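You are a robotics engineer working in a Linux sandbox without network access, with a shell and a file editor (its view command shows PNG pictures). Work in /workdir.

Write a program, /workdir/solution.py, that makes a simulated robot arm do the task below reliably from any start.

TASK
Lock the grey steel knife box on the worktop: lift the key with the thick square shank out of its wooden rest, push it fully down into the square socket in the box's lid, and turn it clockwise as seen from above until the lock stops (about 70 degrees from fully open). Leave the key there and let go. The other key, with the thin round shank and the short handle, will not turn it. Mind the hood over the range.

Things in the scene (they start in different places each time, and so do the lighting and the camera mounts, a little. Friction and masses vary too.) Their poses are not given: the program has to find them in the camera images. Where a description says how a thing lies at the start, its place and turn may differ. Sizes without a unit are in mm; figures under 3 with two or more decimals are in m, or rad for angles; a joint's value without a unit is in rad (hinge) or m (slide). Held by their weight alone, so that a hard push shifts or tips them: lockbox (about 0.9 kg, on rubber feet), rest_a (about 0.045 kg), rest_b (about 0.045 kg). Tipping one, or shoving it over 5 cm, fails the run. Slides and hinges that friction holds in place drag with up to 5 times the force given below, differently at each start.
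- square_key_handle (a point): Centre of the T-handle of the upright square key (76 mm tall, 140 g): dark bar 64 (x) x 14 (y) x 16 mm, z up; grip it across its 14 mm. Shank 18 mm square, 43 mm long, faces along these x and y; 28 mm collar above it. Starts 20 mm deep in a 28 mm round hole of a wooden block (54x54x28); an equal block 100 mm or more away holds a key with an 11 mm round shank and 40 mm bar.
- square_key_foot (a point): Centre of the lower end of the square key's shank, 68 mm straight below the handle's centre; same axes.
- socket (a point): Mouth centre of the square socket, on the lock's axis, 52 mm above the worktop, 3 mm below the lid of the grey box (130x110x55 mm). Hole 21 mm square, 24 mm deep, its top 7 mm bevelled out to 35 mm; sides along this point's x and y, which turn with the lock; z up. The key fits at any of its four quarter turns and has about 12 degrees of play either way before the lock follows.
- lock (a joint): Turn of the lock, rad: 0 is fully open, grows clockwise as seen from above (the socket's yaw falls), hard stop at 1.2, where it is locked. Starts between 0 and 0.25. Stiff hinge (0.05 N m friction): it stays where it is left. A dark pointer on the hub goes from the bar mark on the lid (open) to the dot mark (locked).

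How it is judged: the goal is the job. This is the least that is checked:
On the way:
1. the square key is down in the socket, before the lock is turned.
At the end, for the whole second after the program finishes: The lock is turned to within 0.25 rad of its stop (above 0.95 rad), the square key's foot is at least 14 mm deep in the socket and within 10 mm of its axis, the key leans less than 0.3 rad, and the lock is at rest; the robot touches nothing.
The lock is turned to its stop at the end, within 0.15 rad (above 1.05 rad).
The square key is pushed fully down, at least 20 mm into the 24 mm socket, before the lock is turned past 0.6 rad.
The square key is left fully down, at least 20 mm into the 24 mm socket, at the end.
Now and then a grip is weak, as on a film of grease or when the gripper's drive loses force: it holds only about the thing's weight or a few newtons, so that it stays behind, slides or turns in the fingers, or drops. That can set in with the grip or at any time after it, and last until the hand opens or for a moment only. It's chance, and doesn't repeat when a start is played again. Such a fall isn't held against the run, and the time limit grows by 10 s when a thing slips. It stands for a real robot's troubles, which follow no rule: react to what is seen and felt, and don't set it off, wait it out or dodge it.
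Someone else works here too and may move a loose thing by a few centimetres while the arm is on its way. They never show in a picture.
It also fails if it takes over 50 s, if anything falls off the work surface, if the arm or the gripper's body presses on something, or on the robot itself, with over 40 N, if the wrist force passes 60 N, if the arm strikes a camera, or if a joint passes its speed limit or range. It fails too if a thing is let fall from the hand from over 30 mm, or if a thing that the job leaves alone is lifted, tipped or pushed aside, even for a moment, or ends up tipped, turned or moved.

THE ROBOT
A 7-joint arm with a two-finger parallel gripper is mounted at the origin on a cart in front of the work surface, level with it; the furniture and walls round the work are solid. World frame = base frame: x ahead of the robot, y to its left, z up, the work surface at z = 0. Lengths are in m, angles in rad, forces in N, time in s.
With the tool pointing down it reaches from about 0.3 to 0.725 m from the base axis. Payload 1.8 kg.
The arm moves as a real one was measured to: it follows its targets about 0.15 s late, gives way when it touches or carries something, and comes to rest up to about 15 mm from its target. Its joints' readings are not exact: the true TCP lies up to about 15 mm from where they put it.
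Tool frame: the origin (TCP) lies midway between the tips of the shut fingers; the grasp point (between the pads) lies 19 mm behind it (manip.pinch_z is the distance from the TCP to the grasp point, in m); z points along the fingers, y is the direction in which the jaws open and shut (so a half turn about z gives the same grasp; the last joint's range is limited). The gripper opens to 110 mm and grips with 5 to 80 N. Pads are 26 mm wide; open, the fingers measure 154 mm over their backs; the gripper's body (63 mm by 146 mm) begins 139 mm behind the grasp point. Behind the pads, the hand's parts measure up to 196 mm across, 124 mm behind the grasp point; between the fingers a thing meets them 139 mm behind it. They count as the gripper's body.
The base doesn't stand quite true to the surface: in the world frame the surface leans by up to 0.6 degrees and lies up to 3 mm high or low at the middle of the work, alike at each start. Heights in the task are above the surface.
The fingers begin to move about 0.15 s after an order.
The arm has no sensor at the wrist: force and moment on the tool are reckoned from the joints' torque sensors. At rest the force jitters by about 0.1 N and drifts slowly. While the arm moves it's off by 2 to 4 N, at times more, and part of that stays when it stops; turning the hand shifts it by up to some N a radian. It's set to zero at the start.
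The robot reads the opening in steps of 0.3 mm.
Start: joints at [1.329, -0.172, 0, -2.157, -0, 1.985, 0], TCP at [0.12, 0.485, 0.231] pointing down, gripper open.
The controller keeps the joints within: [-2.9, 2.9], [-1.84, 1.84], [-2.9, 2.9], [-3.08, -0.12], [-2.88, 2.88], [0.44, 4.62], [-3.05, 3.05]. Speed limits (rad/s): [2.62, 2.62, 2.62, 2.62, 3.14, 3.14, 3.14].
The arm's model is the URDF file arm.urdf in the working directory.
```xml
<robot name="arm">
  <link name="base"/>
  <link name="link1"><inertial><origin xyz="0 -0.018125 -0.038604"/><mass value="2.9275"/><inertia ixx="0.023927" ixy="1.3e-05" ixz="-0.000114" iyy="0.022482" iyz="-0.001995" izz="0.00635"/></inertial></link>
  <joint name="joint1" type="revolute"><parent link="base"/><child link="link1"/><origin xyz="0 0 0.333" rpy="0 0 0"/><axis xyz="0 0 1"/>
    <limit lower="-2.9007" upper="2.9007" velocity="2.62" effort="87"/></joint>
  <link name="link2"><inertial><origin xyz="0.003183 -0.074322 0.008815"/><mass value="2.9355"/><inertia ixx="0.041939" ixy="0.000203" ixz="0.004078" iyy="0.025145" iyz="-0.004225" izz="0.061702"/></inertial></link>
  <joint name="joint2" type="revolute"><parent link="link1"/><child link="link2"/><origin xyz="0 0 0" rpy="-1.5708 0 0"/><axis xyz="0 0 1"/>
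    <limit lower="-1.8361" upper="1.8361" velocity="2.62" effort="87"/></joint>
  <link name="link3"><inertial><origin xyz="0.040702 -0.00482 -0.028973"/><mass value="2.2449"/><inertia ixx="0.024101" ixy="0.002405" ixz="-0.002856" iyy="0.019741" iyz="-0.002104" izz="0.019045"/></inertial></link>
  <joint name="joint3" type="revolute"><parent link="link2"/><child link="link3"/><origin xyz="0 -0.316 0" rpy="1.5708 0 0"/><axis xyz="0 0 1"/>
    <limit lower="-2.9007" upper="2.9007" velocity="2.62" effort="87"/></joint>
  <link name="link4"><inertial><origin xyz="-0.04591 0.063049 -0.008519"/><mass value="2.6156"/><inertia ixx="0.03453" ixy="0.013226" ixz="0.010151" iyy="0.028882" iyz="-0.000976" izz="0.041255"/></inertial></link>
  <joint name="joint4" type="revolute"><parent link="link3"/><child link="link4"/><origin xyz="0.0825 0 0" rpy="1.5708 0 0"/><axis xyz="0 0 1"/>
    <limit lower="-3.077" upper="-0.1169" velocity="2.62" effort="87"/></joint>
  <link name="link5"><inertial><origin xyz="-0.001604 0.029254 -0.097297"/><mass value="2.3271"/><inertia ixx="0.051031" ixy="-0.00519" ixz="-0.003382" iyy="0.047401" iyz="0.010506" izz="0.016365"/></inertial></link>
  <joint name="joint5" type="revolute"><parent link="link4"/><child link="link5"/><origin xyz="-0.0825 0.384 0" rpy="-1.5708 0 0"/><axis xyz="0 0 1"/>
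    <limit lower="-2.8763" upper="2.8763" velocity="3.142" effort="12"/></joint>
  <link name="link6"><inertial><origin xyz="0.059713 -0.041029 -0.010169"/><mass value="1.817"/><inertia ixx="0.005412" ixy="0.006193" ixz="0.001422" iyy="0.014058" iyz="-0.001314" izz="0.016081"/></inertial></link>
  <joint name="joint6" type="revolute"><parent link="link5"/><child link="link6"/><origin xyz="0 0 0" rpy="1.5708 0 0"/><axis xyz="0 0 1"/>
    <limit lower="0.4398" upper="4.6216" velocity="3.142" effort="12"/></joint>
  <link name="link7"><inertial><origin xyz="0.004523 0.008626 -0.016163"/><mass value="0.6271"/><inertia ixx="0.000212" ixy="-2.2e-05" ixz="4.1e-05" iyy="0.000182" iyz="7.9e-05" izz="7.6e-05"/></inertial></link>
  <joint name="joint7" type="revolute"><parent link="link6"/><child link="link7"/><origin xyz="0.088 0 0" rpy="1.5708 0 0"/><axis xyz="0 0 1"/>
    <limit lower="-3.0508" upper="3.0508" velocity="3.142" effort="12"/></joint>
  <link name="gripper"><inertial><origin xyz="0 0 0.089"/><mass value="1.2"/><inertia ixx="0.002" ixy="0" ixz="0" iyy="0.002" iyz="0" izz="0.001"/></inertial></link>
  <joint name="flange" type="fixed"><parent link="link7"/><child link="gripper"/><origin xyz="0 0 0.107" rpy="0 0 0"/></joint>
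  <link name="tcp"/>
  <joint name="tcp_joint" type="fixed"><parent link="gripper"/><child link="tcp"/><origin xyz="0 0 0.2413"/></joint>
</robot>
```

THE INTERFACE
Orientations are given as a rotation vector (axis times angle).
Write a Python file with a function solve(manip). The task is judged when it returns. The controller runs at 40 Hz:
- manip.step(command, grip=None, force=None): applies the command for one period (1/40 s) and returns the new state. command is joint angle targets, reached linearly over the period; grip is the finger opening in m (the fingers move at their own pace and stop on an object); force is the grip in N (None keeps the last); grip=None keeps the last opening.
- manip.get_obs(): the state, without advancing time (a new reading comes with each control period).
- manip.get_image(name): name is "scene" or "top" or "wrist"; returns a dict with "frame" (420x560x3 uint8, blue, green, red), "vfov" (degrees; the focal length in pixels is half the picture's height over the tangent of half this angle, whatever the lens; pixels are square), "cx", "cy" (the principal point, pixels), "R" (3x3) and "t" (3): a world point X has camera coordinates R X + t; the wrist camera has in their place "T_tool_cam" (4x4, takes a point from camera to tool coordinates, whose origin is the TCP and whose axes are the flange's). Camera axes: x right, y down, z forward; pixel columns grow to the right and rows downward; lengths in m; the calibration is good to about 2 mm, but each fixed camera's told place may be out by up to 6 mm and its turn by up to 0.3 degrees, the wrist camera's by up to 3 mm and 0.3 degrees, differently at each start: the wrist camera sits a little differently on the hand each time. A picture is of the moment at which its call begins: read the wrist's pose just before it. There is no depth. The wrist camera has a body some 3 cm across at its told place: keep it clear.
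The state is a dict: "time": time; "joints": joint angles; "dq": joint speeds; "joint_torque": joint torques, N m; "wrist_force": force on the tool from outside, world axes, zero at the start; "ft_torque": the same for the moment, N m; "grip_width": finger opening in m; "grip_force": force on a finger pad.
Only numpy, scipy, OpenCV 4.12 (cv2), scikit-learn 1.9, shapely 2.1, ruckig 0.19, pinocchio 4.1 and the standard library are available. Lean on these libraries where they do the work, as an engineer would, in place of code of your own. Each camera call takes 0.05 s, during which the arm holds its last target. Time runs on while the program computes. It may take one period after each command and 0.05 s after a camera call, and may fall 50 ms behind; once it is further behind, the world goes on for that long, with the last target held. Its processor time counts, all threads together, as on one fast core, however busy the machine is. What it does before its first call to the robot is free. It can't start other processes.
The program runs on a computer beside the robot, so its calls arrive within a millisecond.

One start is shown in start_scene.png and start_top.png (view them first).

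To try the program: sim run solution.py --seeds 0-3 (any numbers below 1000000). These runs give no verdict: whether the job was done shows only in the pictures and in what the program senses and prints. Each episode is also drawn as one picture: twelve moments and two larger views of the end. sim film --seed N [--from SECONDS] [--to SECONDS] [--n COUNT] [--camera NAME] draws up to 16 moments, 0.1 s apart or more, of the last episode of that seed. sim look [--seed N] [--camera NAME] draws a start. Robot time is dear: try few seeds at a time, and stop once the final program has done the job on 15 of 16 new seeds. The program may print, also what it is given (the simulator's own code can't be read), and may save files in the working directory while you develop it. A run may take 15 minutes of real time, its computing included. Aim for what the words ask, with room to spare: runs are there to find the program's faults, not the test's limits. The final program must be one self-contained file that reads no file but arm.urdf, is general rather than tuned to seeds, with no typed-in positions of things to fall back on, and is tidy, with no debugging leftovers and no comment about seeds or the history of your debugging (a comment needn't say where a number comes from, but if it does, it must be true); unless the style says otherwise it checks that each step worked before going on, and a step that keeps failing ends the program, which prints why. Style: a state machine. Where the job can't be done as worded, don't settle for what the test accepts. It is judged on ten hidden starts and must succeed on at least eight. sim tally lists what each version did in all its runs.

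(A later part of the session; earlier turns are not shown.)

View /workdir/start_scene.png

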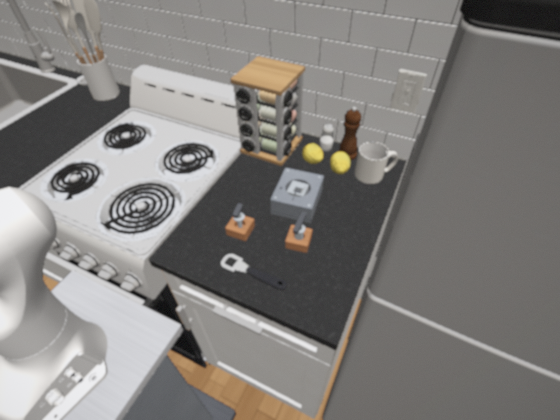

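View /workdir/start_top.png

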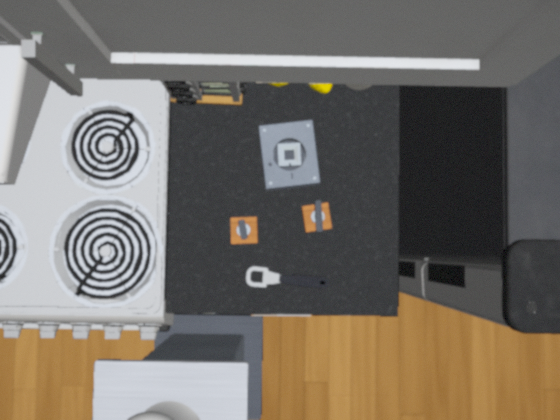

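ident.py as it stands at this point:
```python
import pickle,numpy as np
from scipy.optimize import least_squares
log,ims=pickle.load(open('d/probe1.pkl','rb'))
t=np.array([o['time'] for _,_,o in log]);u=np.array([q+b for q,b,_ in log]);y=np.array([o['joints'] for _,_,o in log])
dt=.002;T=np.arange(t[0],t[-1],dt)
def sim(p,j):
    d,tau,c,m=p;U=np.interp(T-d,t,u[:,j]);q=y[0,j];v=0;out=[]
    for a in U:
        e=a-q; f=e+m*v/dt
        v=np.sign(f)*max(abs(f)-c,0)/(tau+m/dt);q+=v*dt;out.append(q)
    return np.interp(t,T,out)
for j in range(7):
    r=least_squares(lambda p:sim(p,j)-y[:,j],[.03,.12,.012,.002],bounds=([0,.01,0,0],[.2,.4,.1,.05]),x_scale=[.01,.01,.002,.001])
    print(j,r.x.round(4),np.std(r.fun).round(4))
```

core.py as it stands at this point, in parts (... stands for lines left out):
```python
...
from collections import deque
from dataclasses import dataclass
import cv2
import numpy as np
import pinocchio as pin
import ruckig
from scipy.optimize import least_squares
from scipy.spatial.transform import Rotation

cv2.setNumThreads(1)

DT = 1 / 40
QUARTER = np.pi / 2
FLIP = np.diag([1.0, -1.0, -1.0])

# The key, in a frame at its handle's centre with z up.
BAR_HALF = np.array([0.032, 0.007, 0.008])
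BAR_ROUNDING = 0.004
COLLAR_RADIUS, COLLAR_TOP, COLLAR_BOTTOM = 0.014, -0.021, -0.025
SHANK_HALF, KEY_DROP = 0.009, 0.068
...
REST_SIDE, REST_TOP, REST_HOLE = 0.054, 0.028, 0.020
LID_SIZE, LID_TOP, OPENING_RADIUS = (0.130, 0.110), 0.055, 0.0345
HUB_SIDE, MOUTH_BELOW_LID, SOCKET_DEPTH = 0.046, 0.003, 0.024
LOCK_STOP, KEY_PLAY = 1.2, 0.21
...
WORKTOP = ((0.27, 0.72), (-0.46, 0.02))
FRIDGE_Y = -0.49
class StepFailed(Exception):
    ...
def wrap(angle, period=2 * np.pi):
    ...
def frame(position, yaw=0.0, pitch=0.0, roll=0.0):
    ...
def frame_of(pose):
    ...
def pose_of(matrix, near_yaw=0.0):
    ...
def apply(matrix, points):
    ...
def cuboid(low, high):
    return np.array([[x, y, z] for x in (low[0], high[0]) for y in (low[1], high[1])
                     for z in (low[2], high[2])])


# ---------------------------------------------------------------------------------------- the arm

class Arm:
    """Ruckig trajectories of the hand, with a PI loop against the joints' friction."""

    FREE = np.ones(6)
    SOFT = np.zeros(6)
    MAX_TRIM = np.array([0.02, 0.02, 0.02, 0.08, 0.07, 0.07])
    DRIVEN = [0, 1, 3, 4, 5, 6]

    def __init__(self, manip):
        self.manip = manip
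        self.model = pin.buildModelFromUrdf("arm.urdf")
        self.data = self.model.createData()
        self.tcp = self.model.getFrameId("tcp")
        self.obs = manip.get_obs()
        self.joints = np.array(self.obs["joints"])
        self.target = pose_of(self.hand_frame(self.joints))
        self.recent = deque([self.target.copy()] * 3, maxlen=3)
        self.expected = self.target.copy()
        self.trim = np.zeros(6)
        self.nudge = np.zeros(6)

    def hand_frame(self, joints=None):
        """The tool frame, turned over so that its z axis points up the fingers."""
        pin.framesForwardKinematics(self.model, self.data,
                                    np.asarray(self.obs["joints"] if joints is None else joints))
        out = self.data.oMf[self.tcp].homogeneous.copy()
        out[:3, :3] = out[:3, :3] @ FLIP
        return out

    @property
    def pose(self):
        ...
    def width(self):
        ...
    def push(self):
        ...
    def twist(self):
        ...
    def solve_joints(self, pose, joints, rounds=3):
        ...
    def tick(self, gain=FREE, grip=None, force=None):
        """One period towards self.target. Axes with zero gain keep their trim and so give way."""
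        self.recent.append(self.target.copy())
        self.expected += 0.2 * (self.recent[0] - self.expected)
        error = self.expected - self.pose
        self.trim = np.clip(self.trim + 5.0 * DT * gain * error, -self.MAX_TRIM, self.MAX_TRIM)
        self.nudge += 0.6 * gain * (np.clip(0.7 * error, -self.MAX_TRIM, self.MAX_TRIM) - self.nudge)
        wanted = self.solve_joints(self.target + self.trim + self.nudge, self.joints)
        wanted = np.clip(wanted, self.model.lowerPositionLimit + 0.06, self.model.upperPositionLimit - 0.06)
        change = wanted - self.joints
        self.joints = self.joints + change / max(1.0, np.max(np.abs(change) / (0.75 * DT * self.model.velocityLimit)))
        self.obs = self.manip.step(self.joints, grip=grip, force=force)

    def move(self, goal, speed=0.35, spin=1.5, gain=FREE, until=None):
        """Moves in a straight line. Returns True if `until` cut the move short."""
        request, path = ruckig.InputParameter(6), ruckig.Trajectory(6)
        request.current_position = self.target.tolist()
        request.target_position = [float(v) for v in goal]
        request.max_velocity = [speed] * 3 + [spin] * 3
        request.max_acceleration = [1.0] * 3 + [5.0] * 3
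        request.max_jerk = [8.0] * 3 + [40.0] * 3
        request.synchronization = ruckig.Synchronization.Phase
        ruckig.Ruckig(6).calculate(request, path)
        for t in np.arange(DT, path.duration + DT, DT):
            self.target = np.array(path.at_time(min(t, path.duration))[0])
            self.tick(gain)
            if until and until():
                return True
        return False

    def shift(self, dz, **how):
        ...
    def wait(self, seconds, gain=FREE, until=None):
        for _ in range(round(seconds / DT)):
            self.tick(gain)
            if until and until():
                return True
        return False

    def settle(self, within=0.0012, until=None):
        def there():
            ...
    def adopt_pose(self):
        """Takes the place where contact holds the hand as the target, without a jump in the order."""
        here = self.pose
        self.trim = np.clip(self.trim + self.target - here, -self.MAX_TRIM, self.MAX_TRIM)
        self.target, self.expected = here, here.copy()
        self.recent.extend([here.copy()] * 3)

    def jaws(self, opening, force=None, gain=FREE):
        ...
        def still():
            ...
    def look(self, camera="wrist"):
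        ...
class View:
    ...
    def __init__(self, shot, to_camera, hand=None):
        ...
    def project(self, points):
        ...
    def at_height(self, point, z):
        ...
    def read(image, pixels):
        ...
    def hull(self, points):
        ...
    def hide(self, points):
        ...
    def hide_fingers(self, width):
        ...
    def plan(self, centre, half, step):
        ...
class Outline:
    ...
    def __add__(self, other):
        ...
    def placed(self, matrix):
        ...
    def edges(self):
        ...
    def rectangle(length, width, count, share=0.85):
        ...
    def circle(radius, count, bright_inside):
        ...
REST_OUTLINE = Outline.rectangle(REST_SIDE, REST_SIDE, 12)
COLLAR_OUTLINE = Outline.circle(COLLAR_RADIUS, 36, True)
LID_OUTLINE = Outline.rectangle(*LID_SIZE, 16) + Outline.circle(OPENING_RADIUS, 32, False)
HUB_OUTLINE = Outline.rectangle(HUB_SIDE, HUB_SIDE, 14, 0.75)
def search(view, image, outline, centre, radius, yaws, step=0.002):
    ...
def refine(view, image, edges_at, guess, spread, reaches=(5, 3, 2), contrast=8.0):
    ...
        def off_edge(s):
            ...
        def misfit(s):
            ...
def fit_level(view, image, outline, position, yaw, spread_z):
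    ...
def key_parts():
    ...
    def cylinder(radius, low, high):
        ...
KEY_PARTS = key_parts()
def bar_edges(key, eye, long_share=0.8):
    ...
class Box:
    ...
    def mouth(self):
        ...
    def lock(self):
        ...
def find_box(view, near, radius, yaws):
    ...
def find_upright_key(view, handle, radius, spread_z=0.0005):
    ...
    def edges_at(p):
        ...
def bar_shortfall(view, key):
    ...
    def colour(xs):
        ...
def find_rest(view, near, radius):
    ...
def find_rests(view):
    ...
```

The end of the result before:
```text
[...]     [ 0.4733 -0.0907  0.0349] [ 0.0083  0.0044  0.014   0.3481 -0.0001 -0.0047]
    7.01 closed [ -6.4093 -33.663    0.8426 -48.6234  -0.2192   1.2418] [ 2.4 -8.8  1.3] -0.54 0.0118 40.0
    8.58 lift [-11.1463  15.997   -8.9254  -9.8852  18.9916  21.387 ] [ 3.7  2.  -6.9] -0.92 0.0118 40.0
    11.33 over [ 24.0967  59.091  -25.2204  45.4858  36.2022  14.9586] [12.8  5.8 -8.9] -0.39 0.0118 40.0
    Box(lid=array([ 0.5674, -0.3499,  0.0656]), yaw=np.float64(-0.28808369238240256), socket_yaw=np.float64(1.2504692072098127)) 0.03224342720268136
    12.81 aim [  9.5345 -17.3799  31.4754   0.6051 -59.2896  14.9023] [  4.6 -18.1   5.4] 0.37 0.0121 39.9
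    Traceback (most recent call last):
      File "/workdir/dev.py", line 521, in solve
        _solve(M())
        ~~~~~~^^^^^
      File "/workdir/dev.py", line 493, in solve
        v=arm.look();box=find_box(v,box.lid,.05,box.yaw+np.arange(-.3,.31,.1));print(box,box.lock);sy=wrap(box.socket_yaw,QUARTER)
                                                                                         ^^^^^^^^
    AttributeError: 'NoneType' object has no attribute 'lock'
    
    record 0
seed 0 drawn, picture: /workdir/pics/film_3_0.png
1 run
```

```bash
cd /workdir; cat > ident.py <<'E'
import pickle,numpy as np,pinocchio as pin
np.set_printoptions(precision=3,suppress=True,linewidth=200)
M=pin.buildModelFromUrdf('arm.urdf');D=M.createData();F=M.getFrameId('tcp')
log,_=pickle.load(open('d/probe1.pkl','rb'));A=[(q+b,o) for q,b,o in log]
B=[(c,o) for c,_,_,o in pickle.load(open('d/r_0.pkl','rb'))['steps'] if o['time']<6.6]
def fk(q):pin.framesForwardKinematics(M,D,q);return D.oMf[F].translation.copy()
for c,o in B[105:260:2]:print(round(o['time'],2),fk(c)*1e3,fk(o['joints'])*1e3,(c-o['joints']),o['joint_torque']-pin.computeGeneralizedGravity(M,D,o['joints']))
E
python ident.py
```

```text
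2.88 [472.291 -75.184 145.986] [473.819 -70.313 127.495] [-0.013 -0.096 -0.002 -0.073  0.011  0.053  0.015] [-1.226 -5.424 -1.412 -1.273  0.886 -0.218  0.405]
2.93 [471.374 -82.573 141.233] [474.69  -66.971 135.425] [-0.033 -0.06  -0.005 -0.064  0.01   0.06   0.01 ] [-3.761 -1.44  -3.802 -3.294  0.54  -0.604  0.21 ]
2.98 [470.671 -88.264 134.02 ] [474.167 -67.626 142.355] [-0.043 -0.017 -0.005 -0.051  0.01   0.067  0.005] [-4.888  1.985 -4.6   -4.035  0.393 -0.259  0.253]
3.03 [471.122 -90.847 126.208] [472.068 -71.858 146.276] [-0.04   0.025 -0.004 -0.033  0.011  0.07   0.004] [-4.059  4.838 -4.002 -5.405  0.161 -0.856 -0.091]
3.08 [473.181 -89.787 119.906] [468.811 -78.648 146.015] [-0.024  0.058 -0.002 -0.01   0.011  0.067  0.004] [-1.607  6.264 -1.684 -5.618  0.102 -0.866 -0.394]
3.13 [476.707 -85.453 116.792] [465.365 -85.88  141.752] [-0.001  0.075  0.001  0.013  0.011  0.056  0.005] [ 2.37   5.825  2.059 -4.068  0.614 -0.567 -0.449]
3.18 [481.072 -79.417 117.498] [462.812 -91.119 134.953] [0.023 0.075 0.004 0.035 0.011 0.037 0.006] [ 4.269  4.231  3.84  -2.452  0.604 -0.214 -0.458]
3.23 [485.123 -73.872 121.48 ] [462.434 -92.689 127.427] [0.038 0.06  0.005 0.049 0.01  0.016 0.006] [ 5.511  1.644  4.919 -0.769  0.65  -0.261 -0.354]
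3.28 [487.54  -70.674 127.674] [464.562 -90.569 120.664] [ 0.041  0.033  0.004  0.055  0.01  -0.008  0.007] [ 4.918 -1.76   4.431  2.047  0.715  0.18  -0.06 ]
3.33 [487.739 -70.598 134.688] [468.545 -85.604 116.391] [ 0.031  0.002  0.001  0.05   0.01  -0.027  0.008] [ 3.483 -4.978  3.127  3.523  0.983  0.4    0.18 ]
3.38 [485.541 -73.671 140.647] [474.35  -79.317 115.829] [ 0.012 -0.027 -0.002  0.034  0.01  -0.039  0.01 ] [ 1.122 -5.958  0.956  2.648  0.994 -0.357  0.407]
3.43 [480.411 -78.894 143.955] [481.777 -73.977 119.008] [-0.01  -0.05  -0.005  0.011  0.01  -0.048  0.01 ] [-1.348 -6.927 -1.38   3.006  1.108 -0.685  0.514]
3.48 [472.678 -84.367 143.879] [488.615 -71.61  124.67 ] [-0.029 -0.061 -0.006 -0.012  0.01  -0.056  0.006] [-3.861 -4.882 -3.814  0.086  0.625 -1.658  0.411]
3.53 [464.207 -88.083 140.889] [491.941 -72.882 130.748] [-0.039 -0.062 -0.006 -0.033  0.01  -0.057  0.004] [-5.031 -4.132 -4.839 -1.257  0.376 -1.906  0.258]
3.58 [457.895 -88.874 136.374] [490.207 -77.16  135.565] [-0.036 -0.053 -0.005 -0.047  0.01  -0.046  0.003] [-3.836 -1.759 -3.732 -3.441  0.268 -2.398 -0.042]
3.63 [455.695 -86.51  131.702] [484.074 -83.329 138.357] [-0.02  -0.038 -0.002 -0.052  0.011 -0.022  0.003] [-0.433 -0.039 -0.539 -5.171  0.529 -2.667 -0.322]
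3.73 [462.199 -78.714 128.344] [468.557 -93.41  136.378] [ 0.02  -0.008  0.004 -0.029  0.01   0.014  0.004] [ 3.109  0.312  2.844 -3.148  0.331 -2.097 -0.536]
3.78 [470.273 -72.44  127.213] [462.732 -94.209 132.8  ] [ 0.04   0.009  0.005 -0.009  0.009  0.029  0.004] [ 3.775 -0.005  3.585 -2.524  0.626 -1.537 -0.344]
3.83 [477.137 -70.307 125.88 ] [458.99  -91.744 129.323] [0.043 0.021 0.004 0.006 0.009 0.043 0.002] [ 6.384 -0.007  5.779 -1.029  0.984 -0.314 -0.235]
3.88 [482.824 -72.26  122.993] [458.624 -86.19  127.196] [ 0.032  0.031  0.002  0.012  0.009  0.062 -0.001] [ 4.635 -0.183  4.272 -0.32   1.178  0.224  0.042]
3.93 [485.763 -78.287 117.992] [462.252 -79.26  126.09 ] [ 0.007  0.04  -0.001  0.01   0.009  0.075 -0.004] [0.677 0.408 0.532 0.863 0.949 0.756 0.364]
3.98 [485.197 -87.151 111.348] [467.774 -73.419 124.991] [-0.021  0.048 -0.005  0.006  0.01   0.076 -0.007] [-2.533  1.603 -2.471 -0.406  0.828  0.296  0.412]
4.03 [482.231 -96.467 104.41 ] [472.947 -71.152 123.06 ] [-0.046  0.054 -0.007  0.003  0.011  0.068 -0.011] [-5.044  2.496 -4.909 -1.524  0.471  0.048  0.209]
4.08 [ 478.516 -103.291   99.141] [476.185 -73.51  119.639] [-0.057  0.053 -0.007  0.     0.011  0.056 -0.015] [-6.012  2.895 -5.702 -2.833  0.256 -0.282 -0.107]
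4.13 [ 475.558 -105.776   96.793] [476.817 -80.23  114.478] [-0.052  0.042 -0.005 -0.003  0.011  0.042 -0.018] [-4.157  2.547 -4.086 -3.75   0.243 -0.69  -0.519]
4.18 [ 474.373 -103.333   97.491] [475.048 -89.892 108.   ] [-0.03   0.022 -0.002 -0.006  0.011  0.03  -0.021] [-1.694  0.124 -1.791 -1.976 -0.022 -0.131 -0.738]
4.23 [475.255 -96.675 100.79 ] [471.907 -99.793 101.303] [ 0.001 -0.003  0.002 -0.009  0.011  0.02  -0.018] [ 2.907 -1.481  2.56  -2.06   0.263 -0.593 -0.746]
4.28 [477.682 -87.851 105.85 ] [ 468.929 -106.868   95.803] [ 0.033 -0.028  0.006 -0.011  0.011  0.012 -0.008] [ 5.485 -4.408  4.964  0.25   0.275 -0.134 -0.634]
4.33 [480.459 -79.771 111.286] [ 467.593 -108.81    92.774] [ 0.054 -0.047  0.006 -0.012  0.01   0.007  0.002] [ 7.551 -6.369  6.844  2.087  0.461  0.274 -0.62 ]
4.38 [482.221 -75.114 115.572] [ 468.628 -105.201   92.839] [ 0.058 -0.057  0.005 -0.013  0.01   0.005  0.007] [ 7.592 -7.18   7.011  3.063  1.009  0.505 -0.171]
4.43 [481.867 -75.22  117.68 ] [472.336 -97.349  95.612] [ 0.043 -0.06   0.001 -0.017  0.009  0.004  0.009] [ 4.034 -5.978  3.659  1.259  0.852 -0.273  0.213]
4.48 [478.819 -80.17  117.191] [477.429 -87.268 100.387] [ 0.015 -0.055 -0.003 -0.024  0.008  0.002  0.01 ] [ 0.169 -3.723  0.027 -0.25   0.801 -0.504  0.482]
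4.53 [473.839 -88.717 114.231] [481.908 -78.336 105.933] [-0.02  -0.043 -0.008 -0.03   0.008  0.001  0.006] [-2.975 -1.664 -2.865 -2.012  1.031 -1.17   0.42 ]
4.58 [468.393 -97.989 109.544] [484.762 -73.923 110.987] [-0.048 -0.026 -0.01  -0.032  0.008 -0.    -0.003] [-5.718 -0.012 -5.471 -3.582  0.765 -1.631  0.334]
4.63 [ 463.578 -104.675  104.21 ] [484.943 -75.583 114.088] [-0.062 -0.007 -0.009 -0.03   0.008 -0.002 -0.008] [-6.853  1.532 -6.536 -4.119  0.511 -1.618  0.215]
4.68 [ 460.918 -106.517   99.812] [481.767 -82.666 114.11 ] [-0.054  0.008 -0.007 -0.024  0.008 -0.003 -0.01 ] [-5.071  2.634 -4.933 -4.884  0.059 -2.042 -0.379]
4.73 [ 461.464 -102.859   97.732] [475.837 -93.072 111.105] [-0.027  0.016 -0.002 -0.013  0.007 -0.004 -0.011] [-1.078  2.244 -1.187 -4.047 -0.176 -1.818 -0.768]
4.78 [465.33  -94.731  98.42 ] [ 468.577 -103.293  106.379] [ 0.011  0.017  0.003  0.001  0.006 -0.005 -0.006] [ 3.608  1.348  3.138 -2.27   0.032 -1.339 -0.685]
4.83 [471.527 -84.828 101.312] [ 462.564 -109.783  101.478] [ 0.046  0.014  0.007  0.017  0.005 -0.007  0.004] [ 6.836 -0.102  6.183 -1.326  0.022 -1.265 -0.685]
4.88 [477.845 -76.549 105.315] [ 460.055 -110.224   97.805] [ 0.067  0.007  0.008  0.028  0.004 -0.008  0.011] [ 8.477 -1.854  7.676  0.354  0.318 -0.733 -0.504]
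4.93 [482.159 -72.675 109.198] [ 461.153 -104.573   96.087] [ 0.067 -0.     0.005  0.032  0.004 -0.009  0.014] [ 7.273 -3.384  6.69   2.419  0.578 -0.261 -0.03 ]
4.98 [483.601 -74.527 111.986] [465.519 -94.421  96.777] [ 0.045 -0.007  0.001  0.03   0.003 -0.01   0.017] [ 4.809 -3.118  4.449  2.048  1.205 -0.339  0.54 ]
5.03 [481.613 -81.78  112.762] [472.069 -82.774  99.776] [ 0.008 -0.012 -0.005  0.019  0.003 -0.012  0.014] [-0.461 -1.743 -0.517 -0.09   0.844 -0.99   0.457]
5.08 [476.711 -92.4   111.295] [478.871 -73.418 103.772] [-0.032 -0.014 -0.009  0.005  0.003 -0.013  0.004] [-4.888 -1.708 -4.638 -0.736  0.705 -0.987  0.44 ]
5.18 [ 468.585 -102.97   106.799] [485.088 -73.221 108.841] [-0.058 -0.012 -0.01  -0.016  0.004 -0.014 -0.012] [-5.118 -0.451 -5.018 -1.73   0.422 -1.12   0.09 ]
5.23 [ 463.588 -105.567  102.508] [483.883 -81.14  108.991] [-0.053 -0.01  -0.006 -0.024  0.003 -0.012 -0.017] [-3.41  -0.158 -3.244 -3.172 -0.29  -1.993 -0.528]
5.28 [ 461.674 -102.062   97.791] [480.932 -91.386 108.127] [-0.029 -0.006 -0.002 -0.03   0.003 -0.005 -0.02 ] [-1.38   0.815 -1.371 -4.325 -0.272 -2.391 -0.801]
5.33 [462.241 -94.336  92.157] [ 475.883 -101.61   105.825] [ 0.005  0.003  0.003 -0.031  0.002  0.009 -0.016] [ 2.287  0.359  1.91  -3.03  -0.4   -1.808 -0.691]
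5.38 [465.52 -84.68  86.49] [ 469.809 -108.288  102.213] [ 0.04   0.015  0.007 -0.026  0.001  0.027 -0.005] [ 5.79   2.198  5.198 -4.411 -0.371 -1.802 -0.672]
5.43 [470.823 -76.525  81.191] [ 464.254 -108.783   97.647] [ 0.062  0.028  0.007 -0.017  0.001  0.048  0.005] [ 9.319  1.912  8.47  -3.728  0.409 -1.273 -0.557]
5.48 [476.964 -72.879  76.228] [ 460.378 -102.979   92.636] [ 0.063  0.04   0.005 -0.008 -0.     0.073  0.007] [ 7.6    1.109  6.988 -2.121  0.413 -0.171 -0.268]
5.53 [482.555 -75.008  71.554] [459.902 -92.89   87.693] [ 0.044  0.048  0.001 -0.003 -0.     0.095  0.007] [ 4.603  1.126  4.211 -1.611  0.8    0.16   0.325]
5.58 [485.498 -82.348  67.76 ] [463.405 -81.6    82.975] [ 0.011  0.049 -0.004 -0.002 -0.001  0.102  0.006] [-0.128  0.878 -0.155 -1.09   0.786  0.555  0.53 ]
5.63 [484.93  -92.815  65.798] [469.173 -72.631  78.332] [-0.027  0.04  -0.009 -0.003 -0.001  0.089  0.   ] [-4.526  0.663 -4.338 -1.35   0.499  0.389  0.433]
5.68 [ 481.623 -103.21    65.842] [474.815 -69.165  73.547] [-0.056  0.025 -0.011 -0.003 -0.001  0.061 -0.006] [-5.979 -0.054 -5.574 -1.457  0.676  0.027  0.389]
5.73 [ 477.406 -110.122   67.581] [478.237 -72.338  68.777] [-0.067  0.005 -0.01  -0.003 -0.001  0.027 -0.01 ] [-6.958 -0.331 -6.53  -2.129  0.062 -0.515 -0.053]
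5.78 [ 474.104 -111.429   70.57 ] [478.598 -81.262  64.634] [-0.056 -0.016 -0.006 -0.005 -0.001 -0.    -0.012] [-5.346 -2.767 -5.074 -0.176 -0.394 -0.209 -0.59 ]
5.83 [ 472.966 -106.59    74.153] [476.136 -93.495  61.904] [-0.026 -0.034 -0.001 -0.007 -0.002 -0.016 -0.013] [-1.346 -4.154 -1.419  0.693 -0.728 -0.209 -0.811]
5.88 [474.15  -96.841  77.325] [ 473.281 -105.479   61.286] [ 0.014 -0.044  0.004 -0.008 -0.002 -0.023 -0.005] [ 4.298 -4.029  3.757 -0.147 -0.563 -1.124 -0.749]
5.93 [475.765 -84.963  79.18 ] [ 472.441 -113.35    62.562] [ 0.052 -0.047  0.007 -0.009 -0.003 -0.028  0.008] [ 8.157 -4.463  7.339 -0.039 -0.388 -1.451 -0.6  ]
5.98 [476.221 -74.809  79.571] [ 473.631 -114.159   64.872] [ 0.074 -0.044  0.007 -0.009 -0.003 -0.033  0.019] [ 9.296 -3.794  8.326 -0.27  -0.393 -1.546 -0.494]
6.03 [474.815 -69.712  78.605] [ 476.774 -107.795   67.948] [ 0.073 -0.037  0.005 -0.009 -0.003 -0.038  0.024] [ 7.868 -2.885  7.226 -0.933  0.042 -2.015  0.073]
6.08 [471.437 -71.367  76.452] [480.335 -95.741  71.04 ] [ 0.048 -0.028 -0.    -0.011 -0.003 -0.04   0.027] [ 3.514 -2.404  3.118 -1.011  0.381 -1.855  0.504]
6.13 [467.215 -79.727  73.677] [482.627 -81.495  73.375] [ 0.006 -0.019 -0.006 -0.014 -0.004 -0.036  0.019] [-0.506 -0.69  -0.482 -2.577  0.757 -1.985  0.548]
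6.18 [463.511 -92.425  70.98 ] [482.763 -69.866  74.434] [-0.04  -0.01  -0.011 -0.015 -0.004 -0.027  0.003] [-6.056  0.516 -5.615 -4.247  0.427 -2.322  0.306]
6.23 [ 461.377 -105.246   69.041] [480.755 -65.272  73.913] [-0.075 -0.003 -0.013 -0.012 -0.005 -0.016 -0.014] [-8.072  0.538 -7.413 -4.255  0.514 -2.33   0.194]
6.28 [ 461.223 -113.627   68.371] [477.188 -69.29   72.194] [-0.084  0.001 -0.012 -0.006 -0.005 -0.01  -0.022] [-9.239  0.529 -8.727 -3.026 -0.305 -2.043 -0.209]
6.33 [ 463.081 -114.762   68.861] [472.57  -80.715  70.144] [-0.065  0.003 -0.007  0.001 -0.005 -0.007 -0.026] [-5.86   0.431 -5.602 -2.333 -0.95  -1.732 -0.903]
6.38 [ 466.752 -108.07    70.   ] [467.836 -96.122  68.444] [-0.023  0.001 -0.     0.006 -0.006 -0.005 -0.019] [ 0.473  0.488  0.268 -2.204 -0.77  -1.438 -0.776]
6.43 [471.441 -95.406  71.245] [ 464.037 -110.515   67.395] [ 0.03  -0.002  0.007  0.009 -0.006 -0.004  0.001] [ 6.163 -0.494  5.467 -1.157 -0.834 -1.233 -0.678]
6.48 [476.374 -80.869  72.315] [ 461.762 -118.689   66.916] [ 0.075 -0.001  0.011  0.012 -0.007 -0.003  0.024] [10.28  -0.618  9.262 -0.616 -0.69  -0.957 -0.521]
6.53 [480.407 -69.513  73.029] [ 462.365 -117.658   67.125] [ 0.098  0.001  0.01   0.017 -0.008 -0.003  0.04 ] [12.122 -1.046 11.043 -0.146 -0.284 -0.826 -0.298]
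6.58 [482.054 -65.244  73.188] [ 466.035 -107.782   67.975] [ 0.089  0.003  0.006  0.016 -0.008 -0.002  0.047] [ 8.792 -0.94   8.022  0.067  0.169 -0.65   0.548]
```

```bash
cd /workdir; cat > armsim.py <<'E'
import pickle,numpy as np,pinocchio as pin
np.set_printoptions(precision=3,suppress=True,linewidth=200)
M=pin.buildModelFromUrdf('arm.urdf');D=M.createData();F=M.getFrameId('gripper')
Kq=np.array([40,30,50,25,35,25,10.]);Dq=np.array([4,6,5,5,3,2,1.])
P0=np.r_[400,15,37,2,.02,.15,1.,1.,  .9,1.,.8,1.,.4,.5,.3]
class Sim:
    def __init__(s,q,p):s.q=q.copy();s.v=np.zeros(7);s.p=p;s.h=[q.copy()]*8;s.t=0;s.fr=np.zeros(7)
    def step(s,c):
        p=s.p;s.h=s.h[1:]+[np.array(c)];H=np.array(s.h);dt=.005
        J=pin.computeFrameJacobian(M,D,s.q,F,pin.LOCAL_WORLD_ALIGNED);m=pin.crba(M,D,s.q);m=np.triu(m)+np.triu(m,1).T+np.eye(7)*p[5]
        K=np.diag(Kq*p[6])+J.T@np.diag([p[0]]*3+[p[1]]*3)@J;B=np.diag(Dq*p[7])+J.T@np.diag([p[2]]*3+[p[3]]*3)@J
        A=m/dt+B;Ai=np.linalg.inv(A);dg=1/np.diag(Ai)
        for k in range(5):
            x=6+(k+1)/5-p[4]*40;i=min(int(x),6);u=H[i]+(H[i+1]-H[i])*(x-i)
            r=K@(u-s.q)+m@s.v/dt
            for _ in range(3):
                v=Ai@(r-s.fr);s.fr=np.clip(s.fr+.6*dg*v,-p[8:],p[8:])
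            s.v=Ai@(r-s.fr);s.q=s.q+s.v*dt
        s.t+=.025
def run(L,p):
    s=Sim(L[0][1]['joints'],p);out=[];t=L[0][1]['time']-.025;last=L[0][0]
    for c,o in L:
        for _ in range(int(round((o['time']-t)/.025))-1):s.step(last)
        s.step(c);t=o['time'];last=c;out.append(s.q-o['joints'])
    return np.array(out)
if __name__=='__main__':
    from scipy.optimize import least_squares
    log,_=pickle.load(open('d/probe1.pkl','rb'));A=[(q+b,o) for q,b,o in log]
    B=[(c,o) for c,_,_,o in pickle.load(open('d/r_0.pkl','rb'))['steps'] if o['time']<6.6]
    r=least_squares(lambda x:np.r_[run(A,P0*np.exp(x)).ravel(),run(B,P0*np.exp(x)).ravel(),.01*x],np.zeros(len(P0)),diff_step=None,max_nfev=15)
    p=P0*np.exp(r.x);print(p,run(A,p).std(0),run(B,p).std(0));np.save('d/p.npy',p)
E
OMP_NUM_THREADS=1 python armsim.py
python -c "
import cv2,numpy as np,pickle
I=[s['frame'] for n,o,s in pickle.load(open('d/r_0.pkl','rb'))['shots'] if n=='wrist']
z=lambda k:cv2.resize(I[k][140:340,170:370],None,fx=3,fy=3,interpolation=cv2.INTER_CUBIC)
cv2.imwrite('m.png',np.vstack([np.hstack([z(1),z(2),z(3)]),np.hstack([z(4),z(5),z(6)])]))"
```

View /workdir/m.png

```text
[647.224  12.246  34.374   1.661   0.073   0.039   0.823   0.922   0.723   0.723   0.53    0.759   0.586   0.703   0.361] [0.001 0.002 0.002 0.002 0.    0.002 0.002] [0.003 0.004 0.005 0.003 0.001 0.003 0.002]
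```

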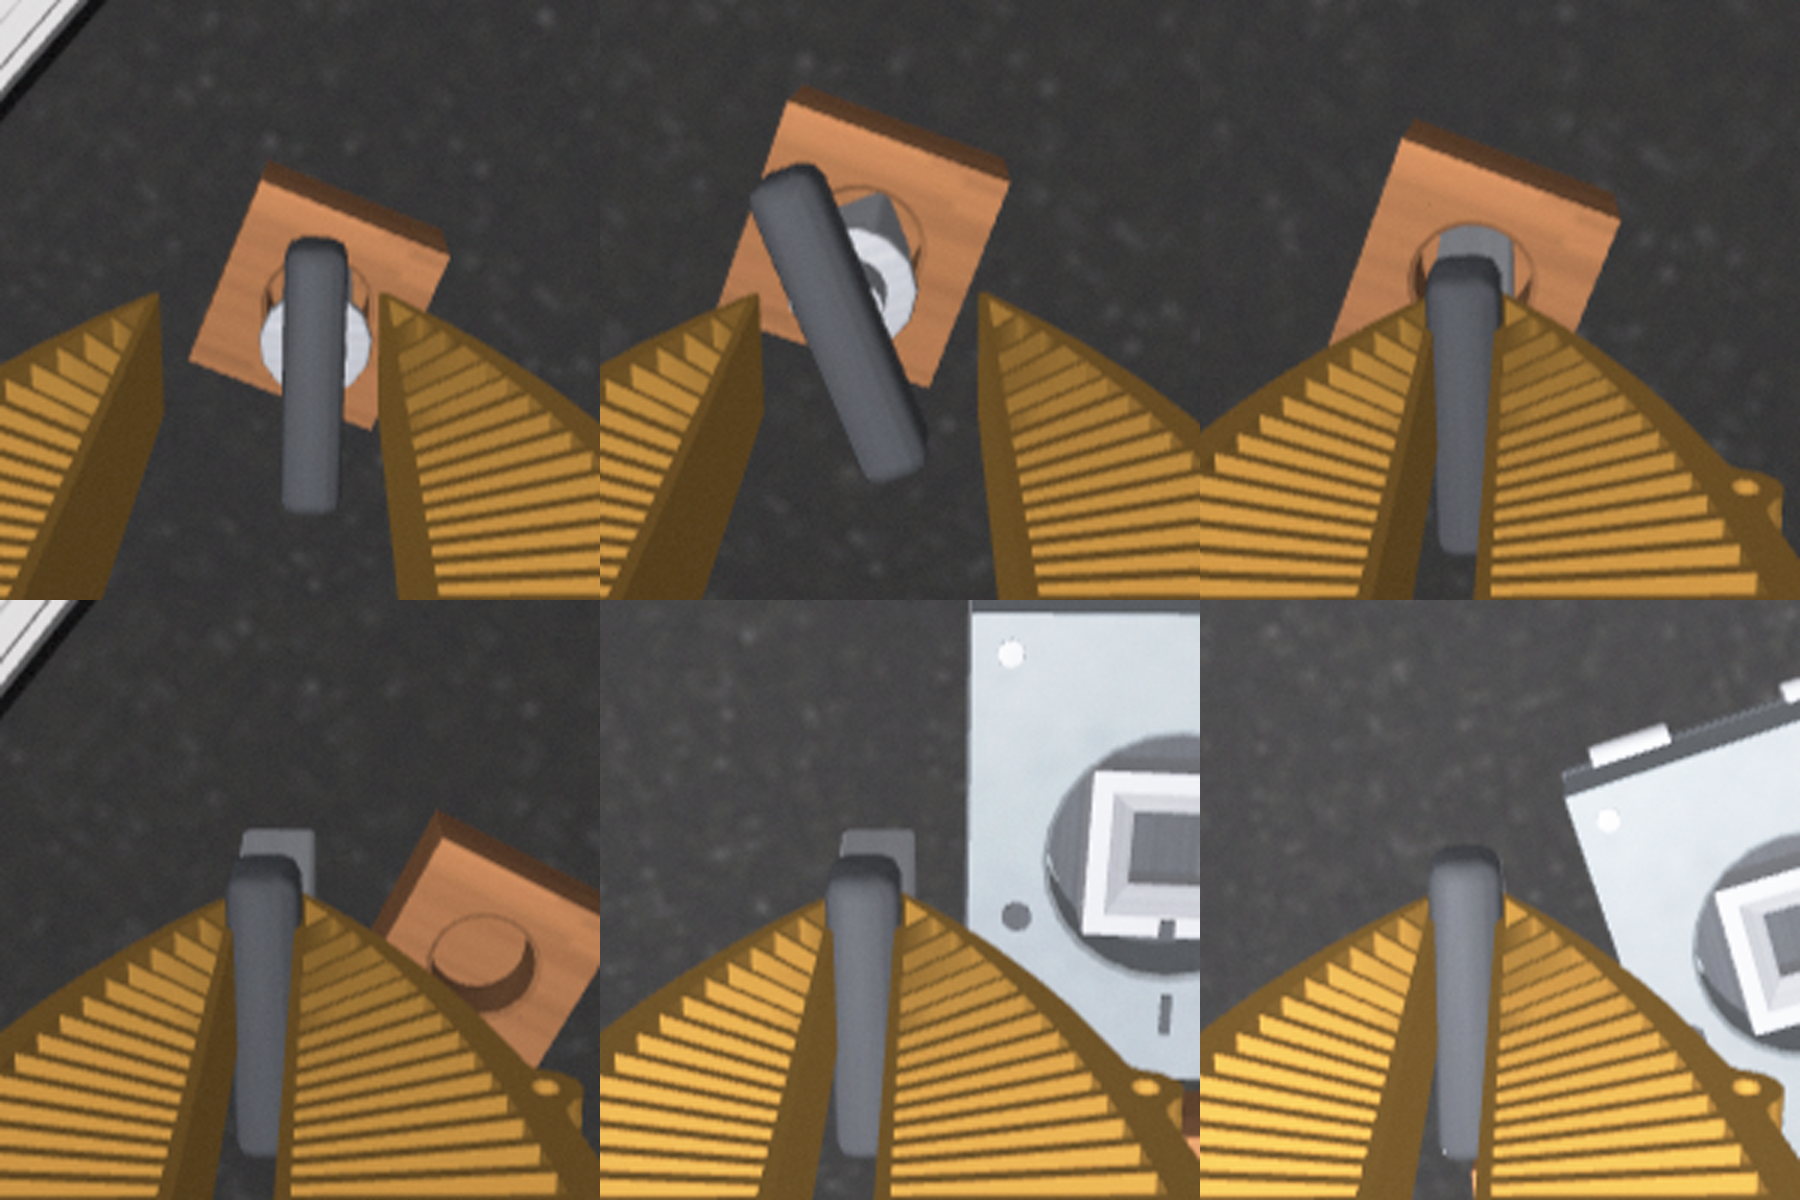

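```bash
cd /workdir; python - <<'E'
s=open('core.py').read()
a=s.index("        self.recent.append(self.target");b=s.index("        wanted = np.clip(wanted")
s=s[:a]+'''        self.recent.append(self.target.copy())
        self.expected += TUNE[0] * (self.recent[0] - self.expected)
        pose = self.pose
        error = self.expected - pose
        stuck = np.exp(-np.abs(pose - self.last_pose) / (DT * TUNE[3] * self.SCALE))
        rate = TUNE[1] * np.clip(error, -TUNE[5]*self.SCALE, TUNE[5]*self.SCALE) + TUNE[2] * stuck * np.clip(error, -TUNE[4]*self.SCALE, TUNE[4]*self.SCALE)
        self.trim = np.clip(self.trim + DT * gain * rate, -self.MAX_TRIM, self.MAX_TRIM)
        self.last_pose = pose
        wanted = self.solve_joints(self.target + self.trim, self.joints)
'''+s[b:]
s=s.replace("        self.nudge = np.zeros(6)\n","        self.last_pose = self.target.copy()\n").replace("    DRIVEN =","    SCALE = np.array([0.001, 0.001, 0.001, 0.005, 0.005, 0.005])\n    DRIVEN =").replace("] * 3, maxlen=3","] * 6, maxlen=6").replace("[here.copy()] * 3","[here.copy()] * 6")
s=s.replace("DT = 1 / 40","TUNE=[.5,2.5,5,5,2,5]\nDT = 1 / 40")
open('core.py','w').write(s)
E
cat > tune.py <<'E'
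import core,armsim,numpy as np
from core import *
p=np.load('d/p.npy')
class Man:
    def __init__(s,p):s.s=armsim.Sim(np.array([1.329,-.168,0,-2.156,0,1.985,0]),p);s.tr=[]
    def get_obs(s):return dict(time=s.s.t,joints=s.s.q.copy(),dq=s.s.v.copy(),grip_width=.05)
    def step(s,c,**k):s.s.step(c);return s.get_obs()
def trial(fs,ks):
    q=p.copy();q[8:]*=fs;q[[0,1,6]]*=ks;a=Arm(Man(q));a.move([.33,.12,.19,.3,0,0],.45);out=[]
    for g,sp in(([.47,-.08,.13,.7,0,0],.35),([.474,-.09,.1,.72,0,0],.1),([.474,-.09,.068,.72,0,0],.1),([.474,-.09,.15,.72,0,0],.15),([.6,-.3,.15,-.3,0,0],.3),([.603,-.31,.125,-.33,0,0],.1),([.602,-.308,.118,-.33,0,0],.1)):
        a.move(g,sp);E=[]
        for i in range(32):a.tick();E.append(np.abs(a.pose-a.target)[:3].max()*1e3)
        out.append([E[11],E[19],max(E[26:])])
    return np.array(out)
for T in([.5,2.5,0,5,2,9],[.5,3.5,0,5,2,9],[.5,2,5,5,2,9],[.5,2,8,3,2,9],[.5,2,5,10,2,5],[.4,2,5,5,2,5],[.7,2,5,5,2,5],[.5,1.5,8,5,1.5,5],[.5,2.5,5,3,3,5],[.5,2,12,2,1,5]):
    core.TUNE[:]=T;R=np.array([trial(*x) for x in((1,1),(1.6,1),(.5,1.1))]);print(T,R.mean(1).round(1).tolist(),R.max((0,1)).round(1))
E
OMP_NUM_THREADS=1 python tune.py
```

```text
[0.5, 2.5, 0, 5, 2, 9] [[8.1, 6.2, 4.8], [8.7, 7.4, 6.0], [6.4, 4.3, 2.9]] [20.9 22.2 18.2]
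[0.5, 3.5, 0, 5, 2, 9] [[9.6, 7.0, 6.1], [8.6, 6.8, 6.2], [6.8, 5.4, 3.5]] [21.6 17.1 10.3]
[0.5, 2, 5, 5, 2, 9] [[7.2, 5.1, 4.0], [7.8, 5.9, 5.9], [6.2, 3.9, 2.6]] [19.8 22.4 20.1]
[0.5, 2, 8, 3, 2, 9] [[7.2, 5.1, 4.0], [7.7, 5.9, 5.8], [6.1, 4.0, 3.0]] [19.7 22.5 20.4]
[0.5, 2, 5, 10, 2, 5] [[6.1, 4.5, 3.6], [7.3, 6.2, 6.7], [5.6, 3.8, 2.3]] [15.3 17.2 15. ]
[0.4, 2, 5, 5, 2, 5] [[5.7, 4.0, 4.0], [7.5, 5.8, 6.0], [5.0, 3.4, 2.5]] [14.6 15.  16.1]
[0.7, 2, 5, 5, 2, 5] [[7.0, 4.9, 3.9], [8.4, 6.9, 7.4], [6.0, 4.0, 2.6]] [17.  19.1 20.1]
[0.5, 1.5, 8, 5, 1.5, 5] [[5.5, 4.4, 4.2], [8.4, 6.4, 6.2], [4.8, 3.4, 2.4]] [14.5 13.4 14.4]
[0.5, 2.5, 5, 3, 3, 5] [[6.9, 5.2, 4.1], [7.4, 6.2, 6.5], [6.1, 4.1, 2.7]] [17.5 19.5 17.5]
[0.5, 2, 12, 2, 1, 5] [[6.4, 5.2, 4.7], [7.0, 5.4, 5.5], [5.6, 4.2, 3.0]] [16.7 17.1 17.9]
```

```bash
cd /workdir; python - <<'E'
s=open('core.py').read()
a=s.index("class Arm:");b=s.index("    def hand_frame")
s=s[:a]+'''class Arm:
    """Ruckig trajectories of the hand, with the joints' spring, damping and friction offset in the orders."""

    # Fitted to the arm's logged motion: it acts as springs and dampers at the joints and at the flange.
    JOINT_SPRING = np.array([33, 25, 41, 21, 29, 21, 8.0])
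    JOINT_DAMPING = np.array([3.7, 5.5, 4.6, 4.6, 2.8, 1.8, 0.9])
    FLANGE_SPRING = np.array([650, 650, 650, 12, 12, 12.0])
    FLANGE_DAMPING = np.array([34, 34, 34, 1.7, 1.7, 1.7])
    FRICTION = np.array([0.72, 0.72, 0.53, 0.76, 0.59, 0.70, 0.36])
    ROTOR_INERTIA, DELAY_TICKS = 0.04, 3
    DRIVEN = [0, 1, 3, 4, 5, 6]

    def __init__(self, manip):
        self.manip = manip
        self.model = pin.buildModelFromUrdf("arm.urdf")
        self.data = self.model.createData()
        self.tcp, self.flange = self.model.getFrameId("tcp"), self.model.getFrameId("gripper")
        self.obs = manip.get_obs()
        self.order = np.array(self.obs["joints"])
        self.target = pose_of(self.hand_frame())
        self.planned = deque([self.order.copy()] * (self.DELAY_TICKS + 1), maxlen=self.DELAY_TICKS + 1)
        self.trim = np.zeros(7)

'''+s[b:]
a=s.index("    def tick(");b=s.index("    def move(")
s=s[:a]+'''    def tick(self, soft=False, grip=None, force=None):
        """One period towards self.target. A soft arm makes no effort against errors and so gives way."""
        low, high = self.model.lowerPositionLimit + 0.04, self.model.upperPositionLimit - 0.04
        joints = np.clip(self.solve_joints(self.target, self.planned[-1]), low, high)
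        speed = (joints - self.planned[-1]) / DT
        acceleration = (joints - 2 * self.planned[-1] + self.planned[-2]) / DT ** 2
        self.planned.append(joints)
        error = np.zeros(7) if soft else self.planned[0] - self.obs["joints"]
        self.trim += DT * TUNE[0] * self.FRICTION * np.tanh(error / TUNE[1])
        self.trim = np.clip(self.trim, -3 * self.FRICTION, 3 * self.FRICTION)

        jac = pin.computeFrameJacobian(self.model, self.data, joints, self.flange, pin.LOCAL_WORLD_ALIGNED)
        spring = np.diag(self.JOINT_SPRING) + jac.T * self.FLANGE_SPRING @ jac
        damping = np.diag(self.JOINT_DAMPING) + jac.T * self.FLANGE_DAMPING @ jac
        inertia = pin.crba(self.model, self.data, joints) + self.ROTOR_INERTIA * np.eye(7)
        torque = (inertia @ acceleration + damping @ speed + self.trim
                  + TUNE[2] * self.FRICTION * np.tanh(speed / TUNE[3] + error / TUNE[4]))
        change = np.clip(joints + np.linalg.solve(spring, torque), low, high) - self.order
        self.order = self.order + change / max(1.0, np.max(np.abs(change) / (0.8 * DT * self.model.velocityLimit)))
        self.obs = self.manip.step(self.order, grip=grip, force=force)

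'''+s[b:]
s=s.replace("gain=FREE","soft=False").replace("self.tick(gain","self.tick(soft").replace("0.2, gain","0.2, soft").replace("1.5, gain","1.5, soft")
s=s.replace("TUNE=[.5,2.5,5,5,2,5]","TUNE=[3,.005,.9,.01,.005]")
open('core.py','w').write(s)
s=open('tune.py').read()
s=s[:s.index("for T in")]+'''for T in([0,.005,.9,.01,1e3],[3,.005,.9,.01,1e3],[3,.005,.9,.01,.005],[3,.005,.9,.01,.015],[1.5,.005,.9,.01,.01],[3,.01,.9,.01,.01],[3,.01,.9,.02,.01],[2,.003,.8,.01,.01],[3,.01,1,.005,.01],[1,.005,1,.01,.005]):
    core.TUNE[:]=T;R=np.array([trial(*x) for x in((1,1),(1.5,.9),(.6,1.1))]);print(T,R.mean(1).round(1).tolist(),R.max((0,1)).round(1))
'''
s=s.replace("E[11],E[19]","E[6],E[15]")
open('tune.py','w').write(s)
E
OMP_NUM_THREADS=1 python tune.py; python -c "
import pinocchio as pin,numpy as np
M=pin.buildModelFromUrdf('arm.urdf');m=pin.crba(M,M.createData(),np.ones(7));print(abs(m-m.T).max())"
```

```text
[0, 0.005, 0.9, 0.01, 1000.0] [[0.9, 0.9, 0.9], [3.9, 3.9, 3.9], [2.5, 2.3, 2.3]] [5.5 5.5 5.5]
[3, 0.005, 0.9, 0.01, 1000.0] [[2.6, 2.2, 2.2], [5.4, 5.1, 4.5], [1.5, 1.6, 1.7]] [10.6  9.2  5.7]
[3, 0.005, 0.9, 0.01, 0.005] [[2.2, 1.3, 0.9], [4.5, 3.9, 3.3], [2.0, 1.3, 0.8]] [7.3 7.4 5.6]
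[3, 0.005, 0.9, 0.01, 0.015] [[1.9, 1.8, 1.0], [5.9, 5.2, 4.2], [1.4, 1.7, 1.0]] [7.9 7.7 7.3]
[1.5, 0.005, 0.9, 0.01, 0.01] [[2.5, 1.7, 1.3], [2.7, 2.3, 1.9], [1.2, 1.4, 0.7]] [6.4 5.4 3.4]
[3, 0.01, 0.9, 0.01, 0.01] [[2.6, 1.5, 1.0], [4.9, 4.9, 4.4], [1.6, 1.6, 0.8]] [7.5 7.7 6.4]
[3, 0.01, 0.9, 0.02, 0.01] [[2.5, 1.5, 1.0], [4.7, 4.6, 4.0], [1.5, 1.5, 0.6]] [7.5 7.6 6.4]
[2, 0.003, 0.8, 0.01, 0.01] [[2.2, 1.6, 1.2], [4.7, 4.1, 3.4], [1.2, 1.3, 0.7]] [9.3 7.3 4.8]
[3, 0.01, 1, 0.005, 0.01] [[2.6, 1.3, 1.1], [4.6, 4.3, 3.4], [1.8, 1.9, 0.9]] [6.6 6.7 5.9]
[1, 0.005, 1, 0.01, 0.005] [[1.7, 1.5, 1.2], [1.7, 1.5, 1.5], [2.1, 0.8, 0.7]] [3.4 2.7 2.3]
0.0
```

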